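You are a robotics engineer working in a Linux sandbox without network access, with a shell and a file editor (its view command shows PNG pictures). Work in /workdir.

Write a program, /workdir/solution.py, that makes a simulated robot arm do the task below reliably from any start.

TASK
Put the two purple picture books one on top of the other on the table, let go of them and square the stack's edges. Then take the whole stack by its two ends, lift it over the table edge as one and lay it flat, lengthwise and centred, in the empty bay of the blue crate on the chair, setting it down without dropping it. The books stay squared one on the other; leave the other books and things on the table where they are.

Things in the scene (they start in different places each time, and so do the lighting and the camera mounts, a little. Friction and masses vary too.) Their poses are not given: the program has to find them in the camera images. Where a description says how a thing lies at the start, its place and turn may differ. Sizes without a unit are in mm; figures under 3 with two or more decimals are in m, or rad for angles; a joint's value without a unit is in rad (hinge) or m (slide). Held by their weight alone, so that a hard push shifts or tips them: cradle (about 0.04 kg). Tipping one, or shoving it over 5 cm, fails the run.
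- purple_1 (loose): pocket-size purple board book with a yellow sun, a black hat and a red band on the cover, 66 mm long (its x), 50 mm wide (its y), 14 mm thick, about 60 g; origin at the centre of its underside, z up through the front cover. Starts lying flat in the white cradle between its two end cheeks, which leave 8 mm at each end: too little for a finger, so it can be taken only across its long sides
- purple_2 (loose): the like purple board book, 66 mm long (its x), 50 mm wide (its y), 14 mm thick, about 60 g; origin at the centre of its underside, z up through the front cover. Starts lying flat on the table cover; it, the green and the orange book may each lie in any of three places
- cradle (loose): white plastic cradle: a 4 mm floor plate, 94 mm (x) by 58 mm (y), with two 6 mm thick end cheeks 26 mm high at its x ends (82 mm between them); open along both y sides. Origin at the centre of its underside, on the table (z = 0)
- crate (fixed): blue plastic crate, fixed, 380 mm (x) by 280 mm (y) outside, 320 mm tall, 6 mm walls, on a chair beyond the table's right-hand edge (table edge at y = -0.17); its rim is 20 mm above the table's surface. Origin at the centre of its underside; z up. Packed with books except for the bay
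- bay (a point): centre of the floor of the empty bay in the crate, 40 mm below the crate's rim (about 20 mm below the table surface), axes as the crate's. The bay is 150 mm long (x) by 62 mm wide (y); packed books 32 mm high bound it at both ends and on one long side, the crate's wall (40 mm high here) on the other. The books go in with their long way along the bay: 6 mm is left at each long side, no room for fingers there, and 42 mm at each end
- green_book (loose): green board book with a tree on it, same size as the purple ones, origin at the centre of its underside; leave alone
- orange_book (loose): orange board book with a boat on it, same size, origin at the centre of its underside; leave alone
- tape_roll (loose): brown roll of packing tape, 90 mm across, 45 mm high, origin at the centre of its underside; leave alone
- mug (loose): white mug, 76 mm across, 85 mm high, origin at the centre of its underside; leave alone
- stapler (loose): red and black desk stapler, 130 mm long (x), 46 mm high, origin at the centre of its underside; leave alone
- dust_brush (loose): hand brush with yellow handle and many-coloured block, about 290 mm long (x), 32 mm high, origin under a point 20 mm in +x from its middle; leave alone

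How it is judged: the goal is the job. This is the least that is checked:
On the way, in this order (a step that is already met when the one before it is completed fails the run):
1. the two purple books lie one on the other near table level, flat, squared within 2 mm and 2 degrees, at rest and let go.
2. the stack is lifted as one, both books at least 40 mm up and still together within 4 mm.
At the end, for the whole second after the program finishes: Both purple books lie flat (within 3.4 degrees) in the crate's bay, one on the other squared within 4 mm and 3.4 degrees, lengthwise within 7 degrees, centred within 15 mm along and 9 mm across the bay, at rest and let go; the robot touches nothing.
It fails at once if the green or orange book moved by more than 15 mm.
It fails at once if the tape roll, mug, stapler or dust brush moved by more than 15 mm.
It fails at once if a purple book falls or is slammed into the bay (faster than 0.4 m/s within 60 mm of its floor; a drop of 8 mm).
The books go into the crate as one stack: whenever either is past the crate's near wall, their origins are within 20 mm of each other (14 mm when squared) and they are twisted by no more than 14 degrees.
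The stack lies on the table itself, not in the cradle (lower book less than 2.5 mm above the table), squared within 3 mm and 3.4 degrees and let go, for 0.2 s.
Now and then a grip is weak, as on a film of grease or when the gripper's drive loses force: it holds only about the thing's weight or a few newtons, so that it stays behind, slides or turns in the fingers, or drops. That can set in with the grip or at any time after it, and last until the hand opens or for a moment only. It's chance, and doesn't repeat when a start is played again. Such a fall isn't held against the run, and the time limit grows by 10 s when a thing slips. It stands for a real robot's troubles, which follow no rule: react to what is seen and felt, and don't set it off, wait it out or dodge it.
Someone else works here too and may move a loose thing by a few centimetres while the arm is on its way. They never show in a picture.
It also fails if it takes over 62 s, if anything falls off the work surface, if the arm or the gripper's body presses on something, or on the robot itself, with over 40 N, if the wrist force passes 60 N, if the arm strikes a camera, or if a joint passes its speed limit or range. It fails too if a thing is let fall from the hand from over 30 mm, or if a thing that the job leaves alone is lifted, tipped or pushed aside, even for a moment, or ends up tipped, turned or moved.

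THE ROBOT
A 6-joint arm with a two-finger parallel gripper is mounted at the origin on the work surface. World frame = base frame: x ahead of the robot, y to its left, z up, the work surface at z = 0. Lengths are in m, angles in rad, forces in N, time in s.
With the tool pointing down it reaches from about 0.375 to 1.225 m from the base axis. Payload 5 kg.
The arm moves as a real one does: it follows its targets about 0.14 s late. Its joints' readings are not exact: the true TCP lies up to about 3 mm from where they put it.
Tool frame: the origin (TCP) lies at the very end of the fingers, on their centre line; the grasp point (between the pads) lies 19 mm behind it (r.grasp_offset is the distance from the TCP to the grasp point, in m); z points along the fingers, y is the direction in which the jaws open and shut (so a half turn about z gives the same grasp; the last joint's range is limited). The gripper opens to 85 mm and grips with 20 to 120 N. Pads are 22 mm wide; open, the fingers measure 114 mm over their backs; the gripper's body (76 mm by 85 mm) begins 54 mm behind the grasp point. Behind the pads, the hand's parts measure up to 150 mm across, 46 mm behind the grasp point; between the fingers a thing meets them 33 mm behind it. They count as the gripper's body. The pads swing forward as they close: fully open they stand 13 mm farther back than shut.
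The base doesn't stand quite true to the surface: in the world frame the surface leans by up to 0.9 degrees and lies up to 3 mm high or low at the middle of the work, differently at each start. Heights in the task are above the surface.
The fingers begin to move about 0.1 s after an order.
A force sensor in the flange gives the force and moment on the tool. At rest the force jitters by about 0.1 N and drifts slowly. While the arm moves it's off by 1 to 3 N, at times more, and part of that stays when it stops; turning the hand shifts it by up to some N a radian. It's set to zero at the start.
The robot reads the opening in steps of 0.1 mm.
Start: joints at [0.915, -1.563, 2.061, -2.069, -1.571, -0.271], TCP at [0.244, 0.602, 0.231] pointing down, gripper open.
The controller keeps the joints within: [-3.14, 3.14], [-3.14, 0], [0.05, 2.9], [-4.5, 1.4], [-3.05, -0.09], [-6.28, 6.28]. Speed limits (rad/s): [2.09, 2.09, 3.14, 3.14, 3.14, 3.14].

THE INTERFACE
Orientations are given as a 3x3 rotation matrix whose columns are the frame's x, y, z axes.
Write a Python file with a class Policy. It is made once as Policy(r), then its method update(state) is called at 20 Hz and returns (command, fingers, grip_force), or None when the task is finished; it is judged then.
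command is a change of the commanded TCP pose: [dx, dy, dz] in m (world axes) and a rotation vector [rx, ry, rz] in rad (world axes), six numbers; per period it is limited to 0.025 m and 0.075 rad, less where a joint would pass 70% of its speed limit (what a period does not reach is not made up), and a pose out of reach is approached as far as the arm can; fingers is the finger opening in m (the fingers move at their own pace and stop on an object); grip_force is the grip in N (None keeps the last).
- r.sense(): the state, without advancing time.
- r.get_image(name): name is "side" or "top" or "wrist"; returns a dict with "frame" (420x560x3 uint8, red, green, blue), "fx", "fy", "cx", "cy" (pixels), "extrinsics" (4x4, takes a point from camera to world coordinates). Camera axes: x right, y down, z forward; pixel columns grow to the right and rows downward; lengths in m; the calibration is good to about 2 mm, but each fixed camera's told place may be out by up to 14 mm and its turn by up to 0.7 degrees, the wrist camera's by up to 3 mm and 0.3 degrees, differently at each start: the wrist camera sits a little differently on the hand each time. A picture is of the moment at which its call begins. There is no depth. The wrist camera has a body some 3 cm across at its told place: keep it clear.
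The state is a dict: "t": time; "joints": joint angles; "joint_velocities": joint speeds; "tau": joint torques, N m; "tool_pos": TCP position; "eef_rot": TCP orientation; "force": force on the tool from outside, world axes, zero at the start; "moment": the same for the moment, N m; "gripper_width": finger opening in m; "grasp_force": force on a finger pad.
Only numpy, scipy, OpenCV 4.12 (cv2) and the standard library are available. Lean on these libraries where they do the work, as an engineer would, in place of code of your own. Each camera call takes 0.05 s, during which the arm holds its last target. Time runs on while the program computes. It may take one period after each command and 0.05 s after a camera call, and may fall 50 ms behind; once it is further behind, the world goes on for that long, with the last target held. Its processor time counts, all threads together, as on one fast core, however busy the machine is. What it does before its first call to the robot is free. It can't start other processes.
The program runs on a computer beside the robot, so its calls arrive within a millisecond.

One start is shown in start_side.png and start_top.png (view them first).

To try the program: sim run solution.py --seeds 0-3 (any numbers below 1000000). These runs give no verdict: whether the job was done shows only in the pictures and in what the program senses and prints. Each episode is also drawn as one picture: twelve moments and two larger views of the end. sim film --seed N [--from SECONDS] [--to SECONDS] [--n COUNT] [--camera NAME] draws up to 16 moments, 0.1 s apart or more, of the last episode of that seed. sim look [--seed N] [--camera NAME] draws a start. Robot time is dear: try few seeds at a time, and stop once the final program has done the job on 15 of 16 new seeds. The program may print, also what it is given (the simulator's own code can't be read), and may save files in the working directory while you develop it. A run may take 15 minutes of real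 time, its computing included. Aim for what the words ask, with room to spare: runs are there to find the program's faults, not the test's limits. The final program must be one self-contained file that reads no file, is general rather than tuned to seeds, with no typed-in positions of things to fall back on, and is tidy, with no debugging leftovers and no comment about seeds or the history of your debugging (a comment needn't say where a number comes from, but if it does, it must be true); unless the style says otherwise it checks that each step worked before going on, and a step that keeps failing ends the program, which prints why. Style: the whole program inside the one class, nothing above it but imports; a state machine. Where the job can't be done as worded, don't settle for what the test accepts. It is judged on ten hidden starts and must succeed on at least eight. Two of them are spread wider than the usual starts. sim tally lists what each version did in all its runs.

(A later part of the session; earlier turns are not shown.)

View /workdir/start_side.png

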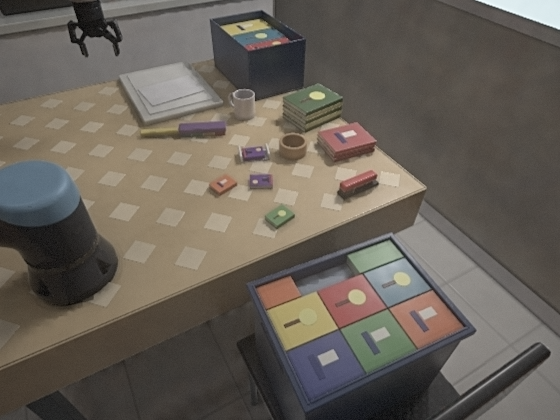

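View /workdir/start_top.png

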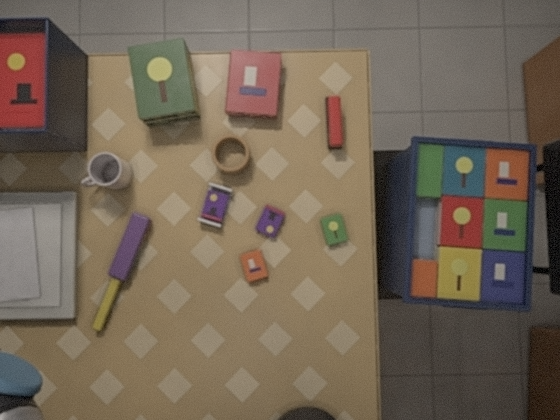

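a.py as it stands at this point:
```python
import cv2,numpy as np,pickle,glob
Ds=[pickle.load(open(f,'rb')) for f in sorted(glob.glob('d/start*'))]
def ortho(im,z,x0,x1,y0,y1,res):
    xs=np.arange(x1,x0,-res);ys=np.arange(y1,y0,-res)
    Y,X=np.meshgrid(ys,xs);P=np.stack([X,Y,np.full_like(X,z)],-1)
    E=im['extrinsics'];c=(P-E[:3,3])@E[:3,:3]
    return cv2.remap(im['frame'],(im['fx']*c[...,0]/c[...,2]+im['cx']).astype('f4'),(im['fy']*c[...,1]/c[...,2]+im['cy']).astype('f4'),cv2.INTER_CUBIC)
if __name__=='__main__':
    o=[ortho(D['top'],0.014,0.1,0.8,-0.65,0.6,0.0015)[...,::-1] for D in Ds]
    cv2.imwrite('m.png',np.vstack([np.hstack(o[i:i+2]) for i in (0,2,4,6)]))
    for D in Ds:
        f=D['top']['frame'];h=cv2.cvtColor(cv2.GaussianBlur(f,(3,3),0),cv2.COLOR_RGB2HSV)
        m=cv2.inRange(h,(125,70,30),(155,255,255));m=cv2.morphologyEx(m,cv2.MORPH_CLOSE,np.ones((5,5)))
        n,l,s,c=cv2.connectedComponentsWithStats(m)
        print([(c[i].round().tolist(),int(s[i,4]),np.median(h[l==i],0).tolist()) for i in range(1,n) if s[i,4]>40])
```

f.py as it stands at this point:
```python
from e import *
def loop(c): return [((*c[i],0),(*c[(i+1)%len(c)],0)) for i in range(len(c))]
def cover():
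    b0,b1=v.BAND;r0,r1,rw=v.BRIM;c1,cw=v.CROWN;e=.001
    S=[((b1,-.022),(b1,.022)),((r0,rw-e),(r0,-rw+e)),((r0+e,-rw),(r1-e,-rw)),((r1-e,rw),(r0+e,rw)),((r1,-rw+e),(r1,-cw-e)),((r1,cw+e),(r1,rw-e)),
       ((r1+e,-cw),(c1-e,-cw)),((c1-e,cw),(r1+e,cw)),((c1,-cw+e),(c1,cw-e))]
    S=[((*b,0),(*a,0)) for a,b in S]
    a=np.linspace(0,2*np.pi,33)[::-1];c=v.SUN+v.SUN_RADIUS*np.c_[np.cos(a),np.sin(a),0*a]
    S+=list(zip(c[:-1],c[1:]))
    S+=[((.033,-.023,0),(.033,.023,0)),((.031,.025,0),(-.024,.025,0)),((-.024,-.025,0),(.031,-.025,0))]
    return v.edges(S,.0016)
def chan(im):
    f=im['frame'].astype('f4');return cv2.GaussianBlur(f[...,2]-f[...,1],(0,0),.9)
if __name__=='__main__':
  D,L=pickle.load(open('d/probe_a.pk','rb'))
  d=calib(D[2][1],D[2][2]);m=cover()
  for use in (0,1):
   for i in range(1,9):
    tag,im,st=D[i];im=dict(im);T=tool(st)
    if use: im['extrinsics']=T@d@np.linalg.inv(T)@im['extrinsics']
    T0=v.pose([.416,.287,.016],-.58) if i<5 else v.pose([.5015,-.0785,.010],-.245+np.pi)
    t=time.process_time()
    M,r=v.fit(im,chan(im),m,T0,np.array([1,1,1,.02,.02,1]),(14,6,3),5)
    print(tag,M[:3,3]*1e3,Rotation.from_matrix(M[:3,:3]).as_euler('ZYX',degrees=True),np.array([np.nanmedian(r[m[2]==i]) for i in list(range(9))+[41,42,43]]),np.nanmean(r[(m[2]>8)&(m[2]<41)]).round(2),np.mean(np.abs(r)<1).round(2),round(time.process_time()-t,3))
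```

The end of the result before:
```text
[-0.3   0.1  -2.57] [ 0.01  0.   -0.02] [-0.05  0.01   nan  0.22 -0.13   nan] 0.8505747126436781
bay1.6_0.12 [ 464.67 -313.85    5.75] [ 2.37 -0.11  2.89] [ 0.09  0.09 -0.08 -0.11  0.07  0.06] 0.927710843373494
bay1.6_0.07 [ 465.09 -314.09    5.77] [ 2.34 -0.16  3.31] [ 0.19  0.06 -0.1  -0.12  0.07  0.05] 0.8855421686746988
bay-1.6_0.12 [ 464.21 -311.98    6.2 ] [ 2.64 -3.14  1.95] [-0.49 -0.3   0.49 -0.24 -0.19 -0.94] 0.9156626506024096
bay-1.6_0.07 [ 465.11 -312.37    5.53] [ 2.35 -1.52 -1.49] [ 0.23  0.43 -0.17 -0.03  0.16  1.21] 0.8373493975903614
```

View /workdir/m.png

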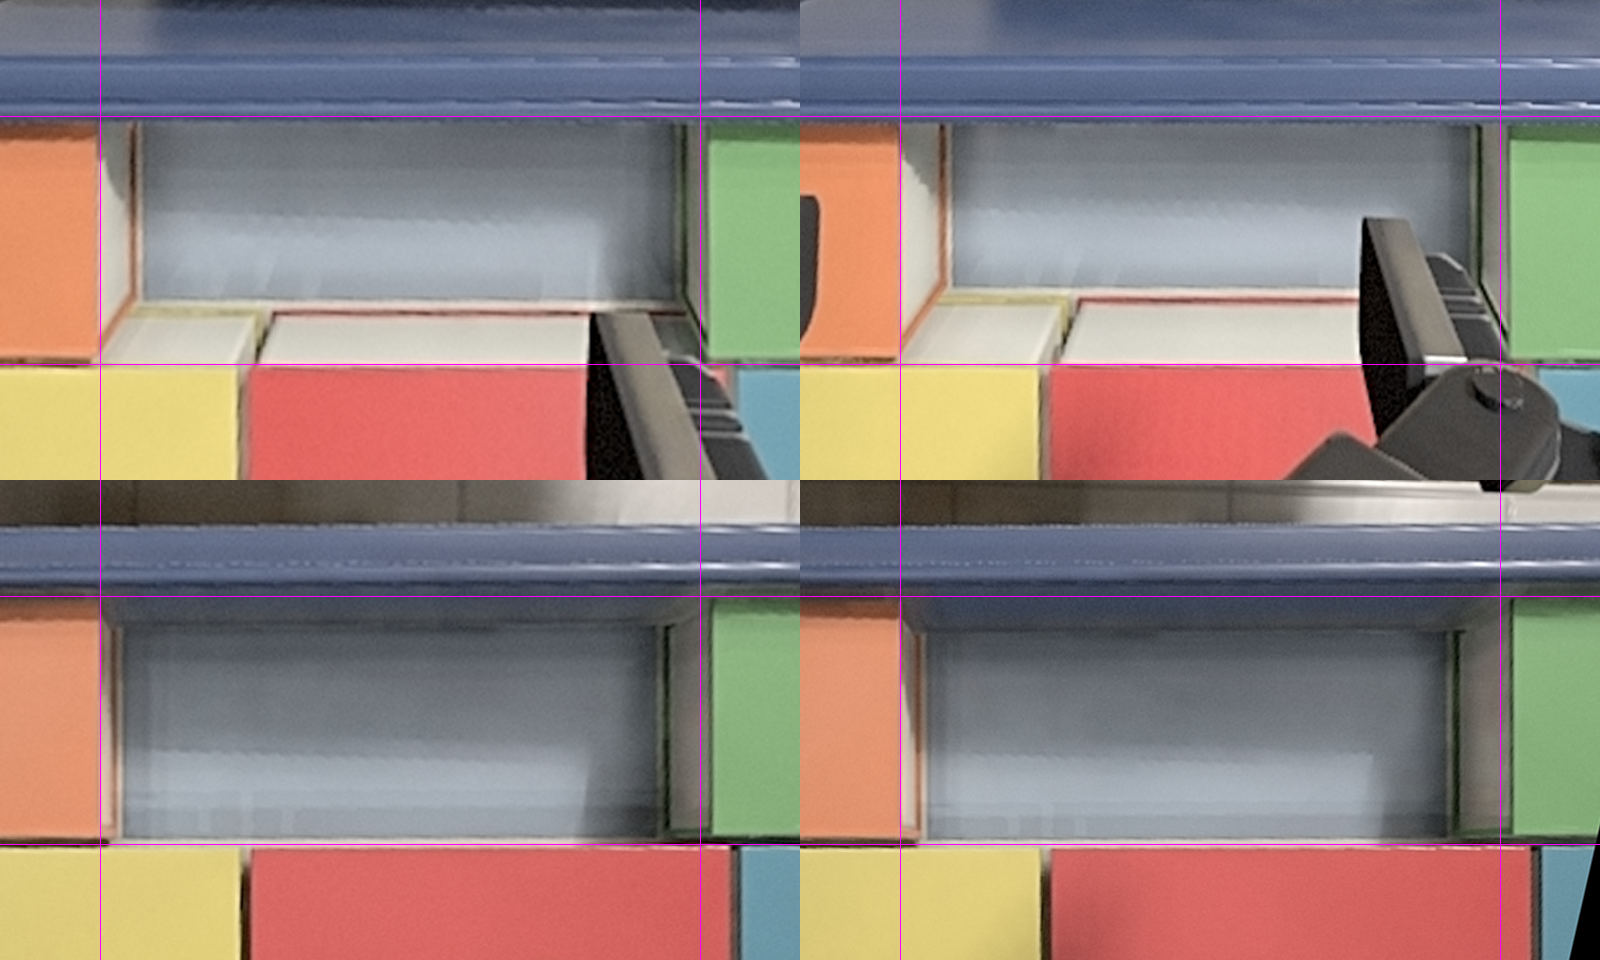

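```bash
cd /workdir; cat > solution.py <<'E'
import cv2
import numpy as np
from scipy.optimize import least_squares
from scipy.spatial.transform import Rotation


class Policy:
    """Stacks the two purple books, squares them and lays the stack in the crate's bay.

    A state machine: each state is a generator that yields once a period and returns the name
    of the next state. Poses are 4x4 matrices. A book's frame lies at the centre of its front
    cover, x towards the sun, z up. The bay's lies level with the covers of the packed books,
    x along the bay, y towards the crate's near wall.
    """

    PERIOD = 0.05
    MAX_TRIES = 6

    # The scene (m).
    LENGTH, WIDTH, THICK = 0.066, 0.050, 0.014
    SUN, SUN_RADIUS = np.array([0.0183, 0.0081, 0.0]), 0.0081
    TABLE_EDGE = -0.17
    BAY_DEPTH, BAY_ABOVE_TABLE = 0.032, 0.012
    MAP_CORNER, MAP_CELL, MAP_SHAPE = np.array([0.10, -0.75]), 0.002, (700, 400)

    # The hand (m, N).
    OPEN = 0.085
    TIP_SETBACK = ([0.0, 0.050, 0.066, 0.085], [0.0, 0.0031, 0.0065, 0.0129])
    TIP_MARGIN = 0.004          # fingertips above the underside of what they hold
    FINGER_GAP = 0.008          # between an open pad and the book
    GRIP, LIGHT_GRIP = 40.0, 20.0
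    TOUCH_FORCE, BUMP_FORCE = 2.5, 9.0
    DOWN = np.diag([1.0, -1.0, -1.0, 1.0])

    # Motion (m, m/s).
    LOOK_HEIGHT, CARRY_HEIGHT, HIGH_CARRY_HEIGHT = 0.115, 0.056, 0.100
    TRAVEL, CARRY, APPROACH, CREEP = 0.42, 0.32, 0.09, 0.005

    def __init__(self, r):
        cv2.setNumThreads(1)
        self.r = r
        self.cover_edges, self.cover_points, self.cover_shades = self.cover_model()
        self.bay_edges = self.edge_model(
            [((-0.0765, -0.025, 0), (-0.0765, 0.022, 0)), ((0.0765, 0.022, 0), (0.0765, -0.025, 0)),
             ((0.070, -0.0325, 0), (-0.070, -0.0325, 0))], 0.002)
        self.now = r.sense()
        self.home = self.tool()
        self.target = np.r_[self.home[:3, 3], self.yaw_of(self.home), 0.0, 0.0]
        self.commanded = self.home
        self.fingers, self.grip = self.OPEN, self.GRIP
        self.mount_fix = np.eye(4)      # from the wrist camera's told frame to its true one
        self.bay = self.rough_bay = None
        self.room = self.tall = None    # table maps: distance to any thing, to a tall thing
        self.map_shift = np.zeros(2)
        self.table_points = []
        self.hints = []                 # rough book poses still to be inspected
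        self.upper = self.base = self.stack = None
        self.span = self.WIDTH          # the book's size between the pads
        self.held = self.held_at_first = None       # the held cover in the tool frame
        self.origin = None              # where the held cover was picked up
        self.tries = {}
        self.state = "calibrate"
        self.step = self.calibrate()

    def update(self, state):
        self.now = state
        while True:
            try:
                next(self.step)
                break
            except StopIteration as end:
                if not self.enter(end.value):
                    return None
        goal, last = self.matrix(self.target), self.commanded
        self.commanded = goal
        turn = Rotation.from_matrix(goal[:3, :3] @ last[:3, :3].T).as_rotvec()
        return np.r_[goal[:3, 3] - last[:3, 3], turn], self.fingers, self.grip

    def enter(self, name):
        """Switches to a state; False when the program is over."""
        if name in ("done", "failed"):
            return False
        self.tries[name] = self.tries.get(name, 0) + 1
        if self.tries[name] > self.MAX_TRIES and self.held is None:
            print(f"giving up: step '{name}' keeps failing")
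            return False
        self.state, self.step = name, getattr(self, name)()
        return True

    def report(self, why, next_state):
        print(f"{self.now['t']:.1f} s, {self.state}: {why} -> {next_state}")
        return next_state

    # ------------------------------------------------------------------ states

    def calibrate(self):
        """Finds the wrist camera's true place from the outline of the open pads."""
        yield
        image = self.r.get_image("wrist")
        y, z = self.now["gripper_width"] / 2, -self.setback(self.OPEN)
        pads = self.edge_model(
            [((0.008, -y, z), (-0.008, -y, z)), ((-0.011, -y, z - 0.004), (-0.011, -y, z - 0.030)),
             ((-0.008, y, z), (0.008, y, z)), ((-0.011, y, z - 0.025), (-0.011, y, z - 0.004))], 0.001)
        grey = cv2.GaussianBlur(image["frame"].astype(np.float32).mean(2), (0, 0), 0.8)
        tool, told = self.tool(), image["extrinsics"]
        seen, share = self.fit(image, grey, pads, tool, [0.01] * 3 + [3e-4] * 3, (18, 7, 3), 8)
        if share < 0.7 or self.distance(seen, tool) > 0.008:
            aside = self.shifted(tool, [0.0, -0.04, 0.0])
            yield from self.move(aside, self.TRAVEL)
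            return self.report("the pads are not clearly seen", "calibrate")
        self.mount_fix = np.linalg.inv(told) @ tool @ np.linalg.inv(seen) @ told
        return "overview"

    def overview(self):
        """With the arm out of the way, finds the books, the crate and the free table from above."""
        self.fingers = self.OPEN
        yield from self.travel(self.home)
        image = self.r.get_image("top")
        covers = self.find_covers_from_above(image)
        if self.bay is None:
            self.rough_bay = self.find_bay_from_above(image)
            if self.rough_bay is None:
                return self.report("the bay is not seen", "overview")
        if not covers or (len(covers) < 2 and self.bay is None):
            return self.report("a purple book is missing", "overview")
        self.map_table(image)
        covers.sort(key=lambda cover: self.clutter(image, cover, self.LENGTH))
        self.hints = [self.shifted(cover, [*self.map_shift, 0.0]) for cover in covers]
        return "survey_bay" if self.bay is None else "inspect"

    def survey_bay(self):
        """Measures the bay with the hand turned as it will be when it lays the stack."""
        bay = self.rough_bay
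        height = self.LOOK_HEIGHT + 0.01 * (self.tries["survey_bay"] - 1)
        yield from self.travel(bay @ self.pose([0.022, 0.062, height], -np.pi / 2) @ self.DOWN)
        image = self.wrist_image()
        warmth = self.warmth(image["frame"])
        free = [1, 1, 1, 1e-4, 1e-4, 1]
        bay, _ = self.fit(image, warmth, self.bay_edges, bay, [1, 1, 1e-4, 1e-4, 1e-4, 1], (50, 20), 8)
        bay, share = self.fit(image, warmth, self.bay_edges, bay, free, (10, 5, 3), 8)
        if share < 0.75 or abs(bay[2, 3] - self.BAY_ABOVE_TABLE) > 0.018:
            return self.report("the bay's edges are not clearly seen", "survey_bay")
        self.bay = self.levelled(bay)
        self.map_shift = (self.bay - self.rough_bay)[:2, 3]
        self.hints = [self.shifted(hint, [*self.map_shift, 0.0]) for hint in self.hints]
        self.table_points = [self.bay[:3, 3] - [0, 0, self.BAY_ABOVE_TABLE]]
        return "inspect"

    def inspect(self):
        """Looks at the books from close by and decides what is to be done next."""
        self.fingers = self.OPEN
        books = []
        for hint in self.hints:
            if any(self.distance(hint, book["pose"]) < 0.02 for book in books):
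                continue
            book = yield from self.examine(hint, [book["pose"] for book in books])
            if book is not None:
                books.append(book)
            if len(books) == 2:
                break
        if not books:
            return self.report("no book is where it was expected", "overview")
        self.hints = [book["pose"] for book in books]
        if len(self.table_points) == 1 and len(books) == 2 and books[0]["flat"]:
            self.table_points.append(books[0]["pose"][:3, 3] - [0, 0, self.THICK])
        top = max(books, key=lambda book: book["pose"][2, 3])
        on_other = self.elevation(top["pose"]) > 1.65 * self.THICK and top["flat"]
        if self.in_bay(top["pose"]) and on_other and len(books) == 1:
            self.stack = top["pose"]
            return "square_ends"
        if len(books) == 1 and on_other and top["overhang"] < 2.5e-4 and len(top["spans"]) == 2:
            self.stack = top["pose"]
            return "square_sides"
        if len(books) == 1 and top["overhang"] < 0.5e-4 and not on_other:
            return self.report("only one book is seen", "overview")
        bases = [book for book in books if book["flat"] and len(book["spans"]) == 2
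                 and self.over_table(book["pose"]) and self.elevation(book["pose"]) < 1.5 * self.THICK]
        base = bases[0] if bases and len(books) == 2 else None
        movable = [book for book in books if book is not base and book["spans"]]
        if not movable and base is not None:
            base, movable = None, [base]
        if not movable:
            return self.report("there is no room for the fingers at either book", "overview")
        upper = max(movable, key=lambda book: book["pose"][2, 3])
        self.upper, self.span = upper["pose"], upper["spans"][0]
        other = next((book for book in books if book is not upper), None)
        self.base = None if base is None else base["pose"]
        self.hints = [self.upper if other is None else other["pose"]]
        return "pick"

    def pick(self):
        """Grips the book that is to be moved and lifts it."""
        cover = yield from self.straddle(self.upper, self.span, 1, self.target[3])
        if cover is None:
            return (yield from self.back_off("could not get the fingers round the book", self.upper))
        if not (yield from self.take_hold(cover)):
            return (yield from self.back_off("the grip is not firm", cover))
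        rise = self.table_height(cover) + self.CARRY_HEIGHT + self.THICK - cover[2, 3]
        trouble = yield from self.move(self.shifted(self.tool(), [0, 0, max(rise, 0.03)]), 0.15,
                                       self.watch_load(0.003), settle=None)
        if trouble:
            return self.report(trouble, "put_back")
        return "place"

    def place(self):
        """Lays the held book on the other one or, if that one lies badly, on a free spot."""
        goal = self.free_spot() if self.base is None else self.base @ self.pose([0, 0, self.THICK])
        height = self.carry_height(self.origin, goal)
        trouble = None
        if self.base is not None:
            above = self.carrying(goal, height, 1)
            trouble = yield from self.carry(above @ self.pose([-0.062, 0, 0]), self.watch_load(0.02))
            if not trouble:
                base = self.nearest(self.find_covers(self.wrist_image(), self.base[2, 3]), self.base, 0.09)
                if base is None or self.tilt_of(base) > 0.09:
                    self.base = None
                    return self.report("the lower book is not where it was", "place")
                self.base = self.levelled(base)
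                self.hints = [self.base]
                goal = self.base @ self.pose([0, 0, self.THICK])
                height = min(height, self.CARRY_HEIGHT) - 0.02
        trouble = trouble or (yield from self.carry(self.carrying(goal, height, 1), self.watch_load(0.02)))
        trouble = trouble or (yield from self.set_down(goal))
        if trouble:
            return self.report(trouble, "put_back")
        yield from self.release()
        if self.base is None:
            self.hints.insert(0, goal)
            return "inspect"
        image = self.wrist_image()
        cover = self.track(image, goal)
        if (cover is None or self.distance(cover, goal) > 0.005 or self.angle(cover, goal) > 0.05
                or self.overhang(image, cover) > 2.5e-4):
            return (yield from self.back_off("the book does not lie square on the other", goal))
        self.stack = self.levelled(cover)
        return "square_sides"

    def square_sides(self):
        """Presses the long sides of the stack flush."""
        self.span = self.WIDTH
        return (yield from self.square(self.target[3], "square_ends"))

    def square_ends(self):
        """Presses the ends of the stack flush, with the hand turned so as to suit the bay."""
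        self.span = self.LENGTH
        return (yield from self.square(self.yaw_of(self.bay) - np.pi / 2, "lift_stack"))

    def lift_stack(self):
        """Takes the stack by its ends and lifts it."""
        cover = self.track(self.wrist_image(), self.stack)
        if cover is None or self.distance(cover, self.stack) > 0.003:
            return (yield from self.back_off("the stack has moved", self.stack))
        if not (yield from self.take_hold(cover)):
            return (yield from self.back_off("the grip is not firm", cover))
        rise = self.table_height(cover) + self.CARRY_HEIGHT + 2 * self.THICK - cover[2, 3]
        trouble = yield from self.move(self.shifted(self.tool(), [0, 0, rise]), 0.15,
                                       self.watch_load(0.002), settle=None)
        if trouble:
            return self.report(trouble, "put_back")
        return "lay_in_bay"

    def lay_in_bay(self):
        """Carries the stack over the table's edge and sets it down in the bay."""
        goal = self.bay @ self.pose([0, 0, 2 * self.THICK - self.BAY_DEPTH])
        if (self.bay[:3, :3].T @ (self.tool() @ self.held)[:3, :3])[1, 1] * self.turn_to_bay() < 0:
            goal = goal @ self.pose([0, 0, 0], np.pi)
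        above = self.carrying(goal, self.carry_height(self.origin, goal), 2)
        trouble = yield from self.carry(above, self.watch_load(0.002))
        if trouble == "slipping" and not self.over_table(self.tool(), -0.04):
            trouble = yield from self.carry(above, self.watch_load(0.02))
        trouble = trouble or (yield from self.set_down(goal))
        if trouble:
            return self.report(trouble, "put_back")
        yield from self.release()
        self.stack = goal
        return "verify"

    def verify(self):
        """Draws the hand out and checks how the stack lies in the bay."""
        yield from self.move(self.shifted(self.tool(), [0, 0, 0.07]), 0.15)
        image = self.wrist_image()
        cover = self.track(image, self.stack)
        if cover is None or not self.well_laid(cover) or self.overhang(image, cover) > 1e-4:
            self.hints = [self.stack]
            return self.report("the stack does not lie as it should", "inspect")
        return self.report("the stack lies in the bay", "done")

    def put_back(self):
        """After a slip, sets down whatever is still held, so that it can be gripped afresh."""
        yield from self.settle(0.003)
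        count = 2 if self.elevation(self.origin) > 1.65 * self.THICK and self.stack is not None else 1
        places = [self.tool() @ self.held]
        if self.holding():
            self.measure_load()
            spot = self.levelled(self.origin)
            if self.distance(self.tool() @ self.held, spot, flat=True) > 0.01:
                yield from self.carry(self.carrying(spot, self.CARRY_HEIGHT, count), self.watch_load(1.0))
                places.insert(0, self.tool() @ self.held)
            if self.holding():
                yield from self.set_down(spot, self.slip() if count == 2 else 0.0, careful=True)
        yield from self.release()
        self.hints = places + ([] if count == 2 else self.hints) + [self.origin]
        self.stack = None
        return "inspect"

    # ------------------------------------------------------------------ parts of states

    def examine(self, hint, known):
        """Looks down on a book; returns its pose and the ways it can be gripped, or None."""
        for _ in range(3):
            spot = self.pose([*hint[:2, 3], self.table_height(hint) + self.LOOK_HEIGHT],
                             self.nearest_yaw(self.yaw_of(hint), self.target[3], np.pi / 2 if not known else np.pi))
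            yield from self.travel(spot @ self.pose([-0.058, 0, 0]) @ self.DOWN)
            image = self.wrist_image()
            covers = [cover for cover in self.find_covers(image, self.table_height(hint) + 0.018)
                      if all(self.distance(cover, other) > 0.008 for other in known)]
            cover = self.nearest(covers, hint, 0.25)
            if cover is None:
                return None
            centred, hint = self.distance(cover, hint, flat=True) < 0.018, cover
            if centred:
                break
        flat = self.tilt_of(cover) < 0.07
        if self.over_table(cover, -0.02):
            spans = [span for span in (self.WIDTH, self.LENGTH) if self.clutter(image, cover, span) < 0.06]
        else:
            spans = [self.LENGTH]
        return {"pose": self.levelled(cover) if flat else cover, "flat": flat, "spans": spans,
                "overhang": self.overhang(image, cover)}

    def straddle(self, cover, span, count, yaw):
        """Brings the open fingers round `count` books; returns the top cover as last seen, or None."""
        self.fingers = min(span + 2 * self.FINGER_GAP, self.OPEN)
        hand = self.grasp_pose(cover, span, count, yaw)
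        around = (self.distance(self.tool(), hand, flat=True) < 0.004 and self.angle(self.tool(), hand) < 0.1
                  and self.tool()[2, 3] < cover[2, 3])
        for _ in range(0 if around else 3):
            over = hand @ self.pose([0, 0, -count * self.THICK - 0.008])
            yield from self.travel(over, cover[2, 3] + 0.012)
            image = self.wrist_image()
            seen = self.track(image, cover)
            if seen is None:
                seen = self.nearest(self.find_covers(image, cover[2, 3]), cover, 0.07)
            if seen is None or (count == 2 and self.overhang(image, seen) > 4e-4):
                return None
            around = self.distance(seen, cover, flat=True) < 0.005
            if not around and self.distance(seen, cover, flat=True) > 0.012:
                return None
            cover = self.levelled(seen) if self.tilt_of(seen) < 0.07 else seen
            hand = self.grasp_pose(cover, span, count, self.target[3])
            if around:
                break
        if not around:
            return None
        bump = self.watch_force(self.BUMP_FORCE)
        start = self.shifted(hand, [0, 0, self.tool()[2, 3] - hand[2, 3]])
        if self.distance(start, self.tool()) > 0.002:
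            yield from self.move(start, self.APPROACH, settle=None)
        if (yield from self.move(hand, self.APPROACH, bump)):
            return None
        return cover

    def square(self, yaw, next_state):
        """Closes the pads on both books at once and lets go again."""
        cover = yield from self.straddle(self.stack, self.span, 2, yaw)
        if cover is None:
            return (yield from self.back_off("could not get the fingers round the stack", self.stack))
        yield from self.close(self.LIGHT_GRIP)
        excess = self.now["gripper_width"] - self.span
        yield from self.release()
        seen = self.track(self.wrist_image(), cover)
        if seen is None or not -0.003 < excess < 0.001 or self.tilt_of(seen) > 0.07:
            return (yield from self.back_off("the edges are not flush", cover))
        self.stack = self.levelled(seen)
        if next_state == "lift_stack":
            yield from self.wait(0.4)
        return next_state

    def take_hold(self, cover):
        """Grips, and notes how the top cover sits in the hand."""
        yield from self.close(self.GRIP)
        seen = self.track(self.wrist_image(), cover)
        if seen is None or not self.holding() or self.now["grasp_force"] < 0.5 * self.LIGHT_GRIP:
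            return False
        self.origin = seen
        self.held = self.held_at_first = np.linalg.inv(self.tool()) @ seen
        return True

    def set_down(self, goal, doubt=0.0, careful=False):
        """Lowers the held cover to `goal` until the load is felt or seen to rest; returns any trouble."""
        self.grip = self.LIGHT_GRIP
        if not self.measure_load() and not careful:
            return "slipping"
        gap = 0.003 + (self.THICK if doubt > 0.007 else 0.0)
        near = self.shifted(self.hand_for(goal), [0, 0, gap])
        if near[2, 3] < self.tool()[2, 3]:
            over = self.shifted(near, [0, 0, self.tool()[2, 3] - near[2, 3]])
            yield from self.move(over, self.APPROACH, settle=None)
            bump, load, sag = self.watch_force(self.BUMP_FORCE), self.watch_load(1.0), self.held[2, 3]

            def watch():
                sagged = self.held[2, 3] - sag > 0.0015
                return bump() or load() or ("sagging" if sagged else None)

            trouble = yield from self.move(near, self.APPROACH, watch)
            if trouble == "sagging":
                return (yield from self.set_down(goal, doubt, True))
            if trouble == "dropped" or (trouble and not careful):
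                return trouble
            if trouble:
                return None
        self.measure_load()
        depth, rest = self.held[2, 3], self.now["force"][2]
        for tick in range(int((gap + 0.008) / (self.CREEP * self.PERIOD))):
            if tick % 5 == 4 and self.measure_load():
                depth = max(depth, self.held[2, 3])
            if self.now["force"][2] - rest > self.TOUCH_FORCE or self.held[2, 3] < depth - 0.0008:
                self.target[2] = self.now["tool_pos"][2] + 0.0002
                return None
            if not self.holding():
                return "dropped"
            self.target[2] -= self.CREEP * self.PERIOD
            yield
        return "nothing is felt under the load"

    def close(self, force):
        """Closes only a little past the book's size, so that empty fingers do not swing into the table."""
        self.fingers, self.grip = self.span - 0.008, force
        yield from self.wait(0.2)
        for _ in range(30):
            width = self.now["gripper_width"]
            yield
            if abs(self.now["gripper_width"] - width) < 5e-5 and self.now["grasp_force"] > 0.6 * force:
                break
        yield from self.wait(0.1)

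    def release(self):
        self.fingers, self.held = min(self.span + 2 * self.FINGER_GAP, self.OPEN), None
        for _ in range(30):
            yield
            if self.now["gripper_width"] > self.fingers - 0.002:
                break

    def back_off(self, why, cover):
        yield from self.release()
        self.hints = [cover] + [hint for hint in self.hints if self.distance(hint, cover, flat=True) > 0.02]
        self.stack = None
        return self.report(why, "inspect")

    # ------------------------------------------------------------------ the load

    def holding(self):
        return abs(self.now["gripper_width"] - self.span) < 0.004

    def measure_load(self):
        """Updates where the held cover sits in the hand; False if it is not seen."""
        tool = self.tool(self.r.sense())
        image = self.wrist_image()
        seen = self.track(image, tool @ self.held)
        if seen is None:
            guess = tool @ self.held
            seen = self.nearest(self.find_covers(image, guess[2, 3] - 0.005), guess, 0.02)
        if seen is not None:
            self.held = np.linalg.inv(tool) @ seen
        return seen is not None

    def slip(self):
        """How far an end of the held book has moved in the hand."""
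        return max(self.distance(self.held, self.held_at_first),
                   0.5 * self.WIDTH * self.angle(self.held, self.held_at_first))

    def watch_load(self, allowed):
        """A check, to be called once a period, on whether the load stays put in the hand."""
        ticks = 0

        def watch():
            nonlocal ticks
            ticks += 1
            if self.now["gripper_width"] < self.span - 0.004:
                return "dropped"
            if ticks % 4 == 0:
                slip = self.slip() if self.measure_load() else 0.03
                if slip > allowed:
                    return "slipping"
            return None
        return watch

    def watch_force(self, limit):
        rest = self.now["force"].copy()
        return lambda: "bumped" if np.linalg.norm(self.now["force"] - rest) > limit else None

    def hand_for(self, goal):
        """The tool pose that puts the held cover at `goal`; a slight measured tilt is not followed."""
        cover = self.DOWN @ self.held
        if self.tilt_of(cover) < 0.05:
            cover = self.levelled(cover)
        return goal @ np.linalg.inv(self.DOWN @ cover)

    def carrying(self, goal, height, count):
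        """The tool pose over `goal` with the underside of the load `height` above the table."""
        rise = self.table_height(goal) + height + count * self.THICK - goal[2, 3]
        return self.shifted(self.hand_for(goal), [0, 0, rise])

    def turn_to_bay(self):
        """The sign that makes the camera end up on the side from which the bay was measured."""
        return np.sign((self.bay[:3, :3].T @ (self.tool() @ self.held)[:3, :3])[1, 1] * -self.held[0, 1])

    def grasp_pose(self, cover, span, count, yaw):
        """The tool pose, nearest to `yaw`, that grips `count` books across `span`."""
        turn = 0.0 if span == self.WIDTH else np.pi / 2
        if np.cos(self.yaw_of(cover) + turn - yaw) < 0:
            turn += np.pi
        depth = count * self.THICK - self.TIP_MARGIN + self.setback(span)
        hand = cover @ self.pose([0, 0, -depth], turn) @ self.DOWN
        lean = abs(hand[2, 1]) * (span / 2 + 2 * self.FINGER_GAP) - abs(hand[2, 1]) * span / 2
        return hand @ self.pose([0, 0, -min(lean, 0.004)])

    def setback(self, width):
        return np.interp(width, *self.TIP_SETBACK)

    # ------------------------------------------------------------------ motion

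    def move(self, goal, speed, watch=None, settle=0.0004):
        """Moves in a straight line; stops and returns what `watch` reports, if it reports anything."""
        start, end = self.target.copy(), self.vector(goal)
        length = max(np.linalg.norm(end[:3] - start[:3]), 1e-6)
        turn = max(np.linalg.norm(end[3:] - start[3:]), 1e-6)
        top = min(speed / length, 1.3 / turn) * self.PERIOD
        gain = min(3.5 * max(speed, 0.15) / length, 5.0 / turn) * self.PERIOD ** 2
        done = rate = 0.0
        while done < 1.0:
            rate = min(top, rate + gain, max(np.sqrt(2 * gain * (1.0 - done)) - gain / 2, gain / 2))
            done = min(done + rate, 1.0)
            self.target = start + done * (end - start)
            yield
            trouble = watch and watch()
            if trouble:
                if trouble == "bumped":
                    self.target = self.vector(self.shifted(self.tool(), [0, 0, 0.001]))
                return trouble
        if settle:
            yield from self.settle(settle)
        return None

    def settle(self, tolerance):
        """Waits for the arm to arrive, and makes up what the controller's speed limits cut off."""
        for _ in range(30):
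            tool, goal = self.tool(), self.matrix(self.target)
            if self.distance(tool, goal) < tolerance and self.angle(tool, goal) < 8 * tolerance:
                return
            yield
            if np.abs(self.now["joint_velocities"]).max() < 0.006 and self.distance(tool, self.tool()) < 2e-5:
                self.commanded = self.tool()

    def travel(self, goal, clear=None):
        """Moves the empty hand: first straight up to the height `clear`, then to the goal."""
        here = self.matrix(self.target)
        far = self.distance(here, goal, flat=True) > 0.075
        if clear is None or far:
            clear = self.table_height(here) + 0.09
        if here[2, 3] < clear and (self.distance(here, goal, flat=True) > 0.003 or self.angle(here, goal) > 0.05):
            yield from self.move(self.shifted(here, [0, 0, clear - here[2, 3]]), 0.25, settle=None)
        if far and goal[2, 3] < clear:
            yield from self.move(self.shifted(goal, [0, 0, clear - goal[2, 3]]), self.TRAVEL, settle=None)
        yield from self.move(goal, self.TRAVEL if far else 0.25, settle=0.001)

    def carry(self, goal, watch):
        """Moves the load to the goal, rising first if the goal is higher."""
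        here, trouble = self.matrix(self.target), None
        if goal[2, 3] > here[2, 3] + 0.01:
            trouble = yield from self.move(self.shifted(here, [0, 0, goal[2, 3] - here[2, 3]]), 0.15, watch, None)
        return trouble or (yield from self.move(goal, self.CARRY, watch, 0.001))

    def wait(self, seconds):
        for _ in range(round(seconds / self.PERIOD)):
            yield

    def matrix(self, vector):
        """The tool pose for [x, y, z, yaw, lean about x, lean about y]."""
        pose = self.pose(vector[:3], vector[3]) @ self.DOWN
        pose[:3, :3] = Rotation.from_rotvec([*vector[4:], 0.0]).as_matrix() @ pose[:3, :3]
        return pose

    def vector(self, pose):
        """The inverse of `matrix`, turning the short way unless the last joint's range forbids it."""
        lean = Rotation.align_vectors([-pose[:3, 2]], [[0.0, 0.0, 1.0]])[0]
        yaw = self.yaw_of(lean.inv().as_matrix() @ pose[:3, :3])
        yaw = self.nearest_yaw(yaw, self.target[3], 2 * np.pi)
        last_joint = self.now["joints"][5] - (yaw - self.target[3])
        if abs(last_joint) > 5.0 and abs(yaw - self.target[3]) > 0.3 and self.tool()[2, 3] > 0.04:
            yaw += 2 * np.pi * np.sign(last_joint)
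        return np.r_[pose[:3, 3], yaw, lean.as_rotvec()[:2]]

    # ------------------------------------------------------------------ the table and the bay

    def table_height(self, pose):
        """The table's height under a pose, from a plane through the points measured so far."""
        if not self.table_points:
            return 0.0
        points = np.array(self.table_points)
        mean = points.mean(0)
        slope = np.linalg.lstsq(np.vstack([(points - mean)[:, :2], 0.08 * np.eye(2)]),
                                np.r_[points[:, 2] - mean[2], 0.0, 0.0], rcond=None)[0]
        return mean[2] + slope @ (pose[:2, 3] - mean[:2])

    def over_table(self, pose, margin=0.0):
        return pose[1, 3] > self.TABLE_EDGE + margin

    def in_bay(self, cover):
        x, y, z = (np.linalg.inv(self.bay) @ cover)[:3, 3]
        return abs(x) < 0.05 and abs(y) < 0.012 and z < 0.004

    def elevation(self, cover):
        """A cover's height above the table or the bay's floor."""
        if self.in_bay(cover):
            return cover[2, 3] - self.bay[2, 3] + self.BAY_DEPTH
        return cover[2, 3] - self.table_height(cover)

    def well_laid(self, cover):
        local = np.linalg.inv(self.bay) @ cover
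        return (abs(local[0, 3]) < 0.010 and abs(local[1, 3]) < 0.007 and abs(local[1, 0]) < 0.09
                and abs(self.elevation(cover) - 2 * self.THICK) < 0.005 and self.tilt_of(cover) < 0.06)

    def map_points(self, height):
        rows, columns = np.indices(self.MAP_SHAPE)
        xy = self.MAP_CORNER + self.MAP_CELL * np.dstack([columns, rows])
        return np.dstack([xy, np.full(self.MAP_SHAPE, height)])

    def map_table(self, image):
        """Maps the distance to the nearest thing on the table, and to the nearest white one (the mug)."""
        points = self.map_points(0.0)
        view = self.sample(image["frame"], self.project(image, points))
        foreign, white = self.classify(view)
        white = cv2.morphologyEx(white.astype(np.uint8), cv2.MORPH_OPEN, np.ones((9, 9))) > 0
        on_table = points[..., 1] > self.TABLE_EDGE + 0.02
        foreign = cv2.morphologyEx(foreign.astype(np.uint8), cv2.MORPH_OPEN, np.ones((4, 4))) > 0
        self.room, self.tall = (
            self.MAP_CELL * cv2.distanceTransform((~mask).astype(np.uint8), cv2.DIST_L2, 3)
            for mask in (foreign | ~on_table, white & on_table))

    def carry_height(self, start, goal):
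        path = np.linspace(start[:2, 3], goal[:2, 3], 40) - self.map_shift
        path = path[np.linalg.norm(path - path[0], axis=1) > 0.05]
        if len(path) and self.sample(self.tall, (path[None] - self.MAP_CORNER) / self.MAP_CELL).min() < 0.06:
            return self.HIGH_CARRY_HEIGHT
        return self.CARRY_HEIGHT

    def free_spot(self):
        """The pose for the held cover on the nearest roomy part of the table."""
        xy = self.map_points(0.0)[..., :2] + self.map_shift
        cover = self.tool() @ self.held
        room = self.room
        for book in self.hints:
            room = np.minimum(room, np.linalg.norm(xy - book[:2, 3], axis=2) - 0.04)
        cost = np.linalg.norm(xy - cover[:2, 3], axis=2) + 20 * np.maximum(0.09 - room, 0)
        cost += 10 * (np.abs(np.linalg.norm(xy, axis=2) - 0.58) > 0.16)
        spot = self.pose([*xy.reshape(-1, 2)[cost.argmin()], 0.0], self.yaw_of(cover))
        return self.shifted(spot, [0, 0, self.table_height(spot) + self.THICK])

    # ------------------------------------------------------------------ vision

    def wrist_image(self):
        image = dict(self.r.get_image("wrist"))
        image["extrinsics"] = image["extrinsics"] @ self.mount_fix
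        image["purple"] = self.purpleness(image["frame"])
        return image

    @staticmethod
    def purpleness(frame):
        return cv2.GaussianBlur(frame[..., 2].astype(np.float32) - frame[..., 1], (0, 0), 0.9)

    @staticmethod
    def warmth(frame):
        """High on the covers of the packed books, low on their pages and on the crate."""
        return cv2.GaussianBlur(frame[..., :2].max(2).astype(np.float32) - frame[..., 2], (0, 0), 0.9)

    @staticmethod
    def classify(frame):
        """Masks of what is not the beige table cover, and of what is white or grey."""
        log = np.log(cv2.GaussianBlur(frame.astype(np.float32), (0, 0), 1.5) + 8.0)
        red, yellow = log[..., 0] - log[..., 1], log[..., 1] - log[..., 2]
        beige = (red > 0.04) & (red < 0.22) & (yellow > 0.12) & (yellow < 0.42)
        table = np.median(np.c_[red[beige], yellow[beige]][::7], axis=0) if beige.any() else np.array([0.12, 0.25])
        along = (red * table[0] + yellow * table[1]) / (table @ table)
        across = np.abs(red * table[1] - yellow * table[0]) / np.linalg.norm(table)
        return (along < 0.33) | (along > 1.5) | (across > 0.07), (np.abs(along) < 0.33) & (across < 0.07)

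    def clutter(self, image, cover, span):
        """The larger share of the two fingers' landing places that is taken by something else."""
        if "foreign" not in image:
            image["foreign"] = self.classify(image["frame"])[0]
        taken = image["foreign"] & ~self.outline(image, cover, 2 * self.THICK if self.elevation_of(cover) else self.THICK, 0.0055)
        out, side = np.meshgrid(np.linspace(0.004, 0.020, 9), np.linspace(-0.013, 0.013, 11))
        shares = []
        for sign in (-1, 1):
            xy = [sign * (span / 2 + out), side]
            points = np.dstack([*(xy if span == self.LENGTH else xy[::-1]), np.zeros_like(out)])
            uv = self.project(image, self.apply(cover, points))
            shares.append(self.sample(taken.astype(np.float32), uv).mean())
        return max(shares)

    def elevation_of(self, cover):
        return self.bay is not None and self.elevation(cover) > 1.65 * self.THICK

    def outline(self, image, cover, depth, margin):
        """The mask of a book-shaped box that reaches `depth` down from a cover."""
        x, y = self.LENGTH / 2 + margin, self.WIDTH / 2 + margin
        corners = np.array([(a, b, c) for a in (-x, x) for b in (-y, y) for c in (0.0, -depth)])
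        hull = cv2.convexHull(self.project(image, self.apply(cover, corners)).round().astype(np.int32))
        return cv2.fillConvexPoly(np.zeros(image["frame"].shape[:2], np.uint8), hull, 1) > 0

    def overhang(self, image, cover):
        """The area of purple that sticks out from under a cover."""
        inside = self.outline(image, cover, 2 * self.THICK, 0.0015)
        purple = image["purple"] > 0.4 * np.percentile(image["purple"][inside], 70)
        purple &= image["frame"][..., 0] > image["frame"][..., 1]
        _, labels = cv2.connectedComponents((purple | inside).astype(np.uint8))
        pixels = ((labels == labels[inside][0]) & ~inside).sum()
        return pixels * (self.distance(image["extrinsics"], cover) / image["fx"]) ** 2

    def find_bay_from_above(self, image):
        """The bay is the notch in the field of packed covers inside the blue rim."""
        points = self.map_points(self.BAY_ABOVE_TABLE)
        view = cv2.GaussianBlur(self.sample(image["frame"], self.project(image, points)), (0, 0), 1.5)
        hsv = cv2.cvtColor(view, cv2.COLOR_RGB2HSV)
        blue = cv2.inRange(hsv, (102, 70, 25), (122, 255, 255)) * (points[..., 1] < self.TABLE_EDGE)
        outlines = cv2.findContours(blue, cv2.RETR_EXTERNAL, cv2.CHAIN_APPROX_SIMPLE)[0]
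        outlines = [outline for outline in outlines if cv2.arcLength(outline, True) > 150]
        if not outlines:
            return None
        crate = cv2.fillConvexPoly(np.zeros_like(blue), cv2.convexHull(np.vstack(outlines)), 1)
        covers = ((self.warmth(view) > 0.25 * hsv[..., 2]) & (hsv[..., 2] > 50)) * crate
        covers = cv2.morphologyEx(covers, cv2.MORPH_OPEN, np.ones((9, 9)))
        covers = cv2.morphologyEx(covers, cv2.MORPH_CLOSE, np.ones((9, 9)))
        if not covers.any():
            return None
        box = cv2.boxPoints(cv2.minAreaRect(cv2.findNonZero(covers)))
        along = max(box[1] - box[0], box[2] - box[1], key=np.linalg.norm)
        field = cv2.fillConvexPoly(np.zeros_like(blue), box.round().astype(np.int32), 1)
        gaps = cv2.morphologyEx(field & (1 - covers), cv2.MORPH_OPEN, cv2.getStructuringElement(cv2.MORPH_ELLIPSE, (15, 15)))
        _, _, stats, centres = cv2.connectedComponentsWithStats(gaps)
        areas = stats[:, cv2.CC_STAT_AREA] * self.MAP_CELL ** 2
        notches = [centre for centre, area in zip(centres[1:], areas[1:]) if 0.006 < area < 0.013]
        if not notches:
            return None
        centre = self.MAP_CORNER + self.MAP_CELL * max(notches, key=lambda centre: centre[1])
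        return self.pose([*centre, self.BAY_ABOVE_TABLE], self.nearest_yaw(np.arctan2(along[1], along[0]), 0.0, np.pi))

    def find_covers_from_above(self, image):
        image["purple"] = self.purpleness(image["frame"])
        found = self.match_covers(image, self.map_points(self.THICK))
        return [cover for score, cover in found[:2] if score > 0.7]

    def find_covers(self, image, height):
        """The poses of all covers in a wrist picture that lie about at a height."""
        camera = image["extrinsics"]
        reach = camera[2, 3] - height
        centre = camera[:3, 3] - camera[:3, 2] * reach / camera[2, 2]
        steps = np.arange(-0.8 * reach, 0.8 * reach, self.MAP_CELL)
        points = centre + np.dstack([*np.meshgrid(steps, steps), np.zeros((len(steps), len(steps)))])
        covers = [self.track(image, guess, 16) for score, guess in self.match_covers(image, points)[:3] if score > 0.45]
        return [cover for cover in covers if cover is not None]

    def match_covers(self, image, points):
        """Tries the cover, in every turn, on each sun-like spot of a level grid; best match first."""
        view = self.sample(image["purple"], self.project(image, points))
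        spots = cv2.GaussianBlur(cv2.morphologyEx(view, cv2.MORPH_BLACKHAT, np.ones((11, 11))), (0, 0), 2.0)
        peaks = (spots == cv2.dilate(spots, np.ones((9, 9)))) & (spots > 18) & (cv2.dilate(view, np.ones((15, 15))) > 12)
        turns = Rotation.from_euler("z", np.arange(0, 360, 4), degrees=True).as_matrix()
        offsets = (self.cover_points - self.SUN) @ turns.transpose(0, 2, 1)
        found = []
        for sun in points[peaks][np.argsort(-spots[peaks])[:12]]:
            scores = self.likeness(image, sun + offsets)
            turn = turns[scores.argmax()]
            found.append((scores.max(), self.pose(sun - turn @ self.SUN, self.yaw_of(turn))))
        best = []
        for score, cover in sorted(found, key=lambda item: -item[0]):
            if all(self.distance(cover, other) > 0.025 for _, other in best):
                best.append((score, cover))
        return best

    def likeness(self, image, points):
        """How well the picture at each row of cover points correlates with the cover's design."""
        shades = self.sample(image["purple"], self.project(image, points))
        shades -= shades.mean(1, keepdims=True)
        return shades @ self.cover_shades / (np.linalg.norm(shades, axis=1) + 1e-6)

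    def track(self, image, guess, reach=8):
        """A cover's exact pose near a guess, or None if it is not there."""
        loose, level = [1, 1, 1, 0.1, 0.1, 1], [1, 1, 1, 0.002, 0.002, 1]
        cover, share = self.fit(image, image["purple"], self.cover_edges, guess, loose, (reach, 4), 4)
        if share < 0.75:
            cover, share = self.fit(image, image["purple"], self.cover_edges, cover, loose, (reach, 4), 4)
        if share < 0.6 or self.likeness(image, self.apply(cover, self.cover_points)[None])[0] < 0.6:
            return None
        return cover

    def fit(self, image, channel, model, start, freedom, reaches, contrast):
        """Moves an edge model onto the steps in a channel; returns its pose and the share that fits.

        `freedom` is the shift and turn from `start` that costs as much as a pixel; each of
        `reaches` is one round's search range in pixels.
        """
        points, tangents = model
        size = np.array(channel.shape[::-1]) - 1

        def moved(change):
            pose = self.shifted(start, change[:3])
            pose[:3, :3] = cv2.Rodrigues(change[3:])[0] @ start[:3, :3]
            return pose

        def errors(change, source, found, normals):
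            miss = self.project(image, self.apply(moved(change), source)) - found
            return np.r_[(miss * normals).sum(1), change / freedom]

        change, share = np.zeros(6), 0.0
        for reach in reaches:
            pose = moved(change)
            uv = self.project(image, self.apply(pose, points))
            along = self.project(image, self.apply(pose, points + 1e-4 * tangents)) - uv
            normals = along[:, ::-1] * [-1, 1] / np.linalg.norm(along, axis=1, keepdims=True)
            steps = np.arange(-reach - 2, reach + 3)
            lines = uv[:, None] + steps[:, None] * normals[:, None]
            profiles = self.sample(channel, lines)
            falls = profiles[:, :-2] - profiles[:, 2:]
            peak = falls[:, 1:-1].argmax(1)
            before, at, after = (falls[np.arange(len(peak)), peak + k] for k in range(3))
            offset = steps[peak + 2] + np.clip((before - after) / np.minimum(2 * (before - 2 * at + after), -1e-6), -1, 1)
            good = (at > contrast) & ((lines > 0) & (lines < size)).all((1, 2))
            found = uv + offset[:, None] * normals
            result = least_squares(errors, change, args=(points[good], found[good], normals[good]), loss="soft_l1",
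                                   f_scale=0.1 * reach, x_scale=[0.001] * 3 + [0.02] * 3, ftol=2e-3, max_nfev=10)
            change, share = result.x, (np.abs(result.fun[:-6]) < 1.2).sum() / len(points)
        return moved(change), share

    def cover_model(self):
        """The cover's edges, and points on and around it with their purpleness (zero mean, unit norm)."""
        band, brim_back, brim_front, crown_top = -0.0268, -0.0235, -0.0186, -0.0030
        brim, crown, x, y = 0.0131, 0.0070, 0.0334, 0.0254
        hat = [(brim_back, -brim), (brim_back, brim), (brim_front, brim), (brim_front, crown),
               (crown_top, crown), (crown_top, -crown), (brim_front, -crown), (brim_front, -brim)]
        angles = np.linspace(2 * np.pi, 0, 32, endpoint=False)
        sun = list(self.SUN[:2] + self.SUN_RADIUS * np.c_[np.cos(angles), np.sin(angles)])
        loops = hat, sun, [(band, y), (band, -y), (x, -y), (x, y)]
        edges = self.edge_model([((*loop[i - 1], 0), (*loop[i], 0)) for loop in loops for i in range(len(loop))], 0.002)
        grid = [(a, b) for a in np.arange(-0.036, 0.0361, 0.003) for b in np.arange(-0.0285, 0.0286, 0.003)]
        shades = np.zeros(len(grid))
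        for loop, shade in zip(loops[::-1], (1.0, -1.0, 0.0)):
            shades[[cv2.pointPolygonTest(np.float32(loop), point, False) > 0 for point in grid]] = shade
        shades -= shades.mean()
        return edges, np.c_[grid, np.zeros(len(grid))], shades / np.linalg.norm(shades)

    @staticmethod
    def edge_model(segments, spacing):
        """Points and directions along segments that have, in the picture, their high side on the left."""
        points, tangents = [], []
        for a, b in np.array(segments, float):
            length = np.linalg.norm(b - a)
            count = max(round(length / spacing), 1)
            points += [a + (b - a) * (i + 0.5) / count for i in range(count)]
            tangents += [(b - a) / length] * count
        return np.array(points), np.array(tangents)

    @staticmethod
    def project(image, points):
        camera = image["extrinsics"]
        local = (points - camera[:3, 3]) @ camera[:3, :3]
        return local[..., :2] / local[..., 2:] * [image["fx"], image["fy"]] + [image["cx"], image["cy"]]

    @staticmethod
    def sample(channel, uv):
        return cv2.remap(channel, uv.astype(np.float32), None, cv2.INTER_LINEAR)

    # ------------------------------------------------------------------ geometry

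    def tool(self, state=None):
        state = state or self.now
        pose = self.pose(state["tool_pos"])
        pose[:3, :3] = state["eef_rot"]
        return pose

    def levelled(self, pose):
        return self.pose(pose[:3, 3], self.yaw_of(pose))

    def nearest(self, covers, hint, limit):
        covers = [cover for cover in covers if self.distance(cover, hint) < limit]
        return min(covers, key=lambda cover: self.distance(cover, hint), default=None)

    @staticmethod
    def pose(position, yaw=0.0):
        pose = np.eye(4)
        pose[:2, :2] = [[np.cos(yaw), -np.sin(yaw)], [np.sin(yaw), np.cos(yaw)]]
        pose[:3, 3] = position
        return pose

    @staticmethod
    def shifted(pose, shift):
        pose = pose.copy()
        pose[:3, 3] += shift
        return pose

    @staticmethod
    def apply(pose, points):
        return points @ pose[:3, :3].T + pose[:3, 3]

    @staticmethod
    def distance(a, b, flat=False):
        return np.linalg.norm((a - b)[:2 if flat else 3, 3])

    @staticmethod
    def angle(a, b):
        return np.arccos(np.clip((np.trace(a[:3, :3].T @ b[:3, :3]) - 1) / 2, -1, 1))

    @staticmethod
    def tilt_of(pose):
        return np.arccos(np.clip(pose[2, 2], -1, 1))

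    @staticmethod
    def yaw_of(pose):
        return np.arctan2(pose[1, 0], pose[0, 0])

    @staticmethod
    def nearest_yaw(yaw, reference, period):
        return yaw + period * round((reference - yaw) / period)
E
python3 - <<'E'
s=open('/workdir/solution.py').read()
old=s[s.index("        if (self.bay[:3, :3].T @ (self.tool() @ self.held)[:3, :3])[1, 1] * self.turn"):s.index("            goal = goal @ self.pose([0, 0, 0], np.pi)")]
s=s.replace(old,"        if self.hand_for(goal)[:3, 0] @ self.bay[:3, 1] > 0:\n")
old=s[s.index("    def turn_to_bay"):s.index("    def grasp_pose")]
s=s.replace(old,"")
open('/workdir/solution.py','w').write(s)
E
cat > off.py <<'E'
import pickle,glob,time,numpy as np,cv2
from solution import Policy
np.set_printoptions(precision=3,suppress=True,linewidth=200)
class R:
    def __init__(s,D): s.D=D
    def sense(s): return s.D['st']
    def get_image(s,n): return dict(s.D[n])
o=[]
for f in sorted(glob.glob('d/start*')):
    D=pickle.load(open(f,'rb'));p=Policy(R(D));im=dict(D['top']);t=time.process_time()
    im['purple']=p.purpleness(im['frame']);m=p.match_covers(im,p.map_points(.014))
    b=p.find_bay_from_above(im);p.map_table(im)
    print([(round(float(s),2),round(float(p.clutter(im,c,.066)),2),round(float(p.clutter(im,c,.05)),2)) for s,c in m[:4]],b[:2,3],p.yaw_of(b).round(3),round(time.process_time()-t,2))
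    v=p.sample(im['frame'],p.project(im,p.map_points(0.)))[...,::-1].copy();v[p.room==0]//=2;v[p.tall==0]=(255,0,0)
    for T in [c for s,c in m[:2]]+[b]:
        q=((p.apply(T,np.array([[0,0,0],[.07,0,0]]))[:,:2]-p.MAP_CORNER)/.002).astype(int).tolist();cv2.line(v,*q,(0,255,255),1)
    o.append(v[::-1])
cv2.imwrite('m.png',np.vstack([np.hstack(o[:4]),np.hstack(o[4:8])]))
D,L=pickle.load(open('d/probe_a.pk','rb'))
for tag,im,st in D[1:9]:
    p.r.D={'wrist':im,'st':st};im=p.wrist_image();t=time.process_time();cs=p.find_covers(im,.016)
    print(tag,round(time.process_time()-t,3),[(c[:3,3]*1e3,np.degrees([p.yaw_of(c),p.tilt_of(c)]),p.clutter(im,c,.05),p.clutter(im,c,.066),p.overhang(im,c)*1e4) for c in cs])
E
python3 off.py
```

View /workdir/m.png

```text
[(0.77, 0.03, 0.08), (0.74, 0.48, 0.05), (0.37, 0.82, 0.78)] [ 0.516 -0.308] -0.184 0.2
[(0.79, 0.31, 0.0), (0.77, 0.0, 0.0), (0.36, 0.73, 0.81)] [ 0.508 -0.271] -1.383 0.2
[(0.8, 0.42, 0.01), (0.77, 0.01, 0.04)] [ 0.468 -0.324] 0.013 0.12
[(0.78, 0.0, 0.0), (0.77, 0.33, 0.03), (0.37, 0.82, 0.78)] [ 0.552 -0.31 ] -0.217 0.13
[(0.78, 0.33, 0.0), (0.77, 0.0, 0.04)] [ 0.547 -0.278] -0.111 0.11
Traceback (most recent call last):
  File "/workdir/off.py", line 13, in <module>
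    print([(round(float(s),2),round(float(p.clutter(im,c,.066)),2),round(float(p.clutter(im,c,.05)),2)) for s,c in m[:4]],b[:2,3],p.yaw_of(b).round(3),round(time.process_time()-t,2))
                                                                                                                          ~^^^^^^
TypeError: 'NoneType' object is not subscriptable
```

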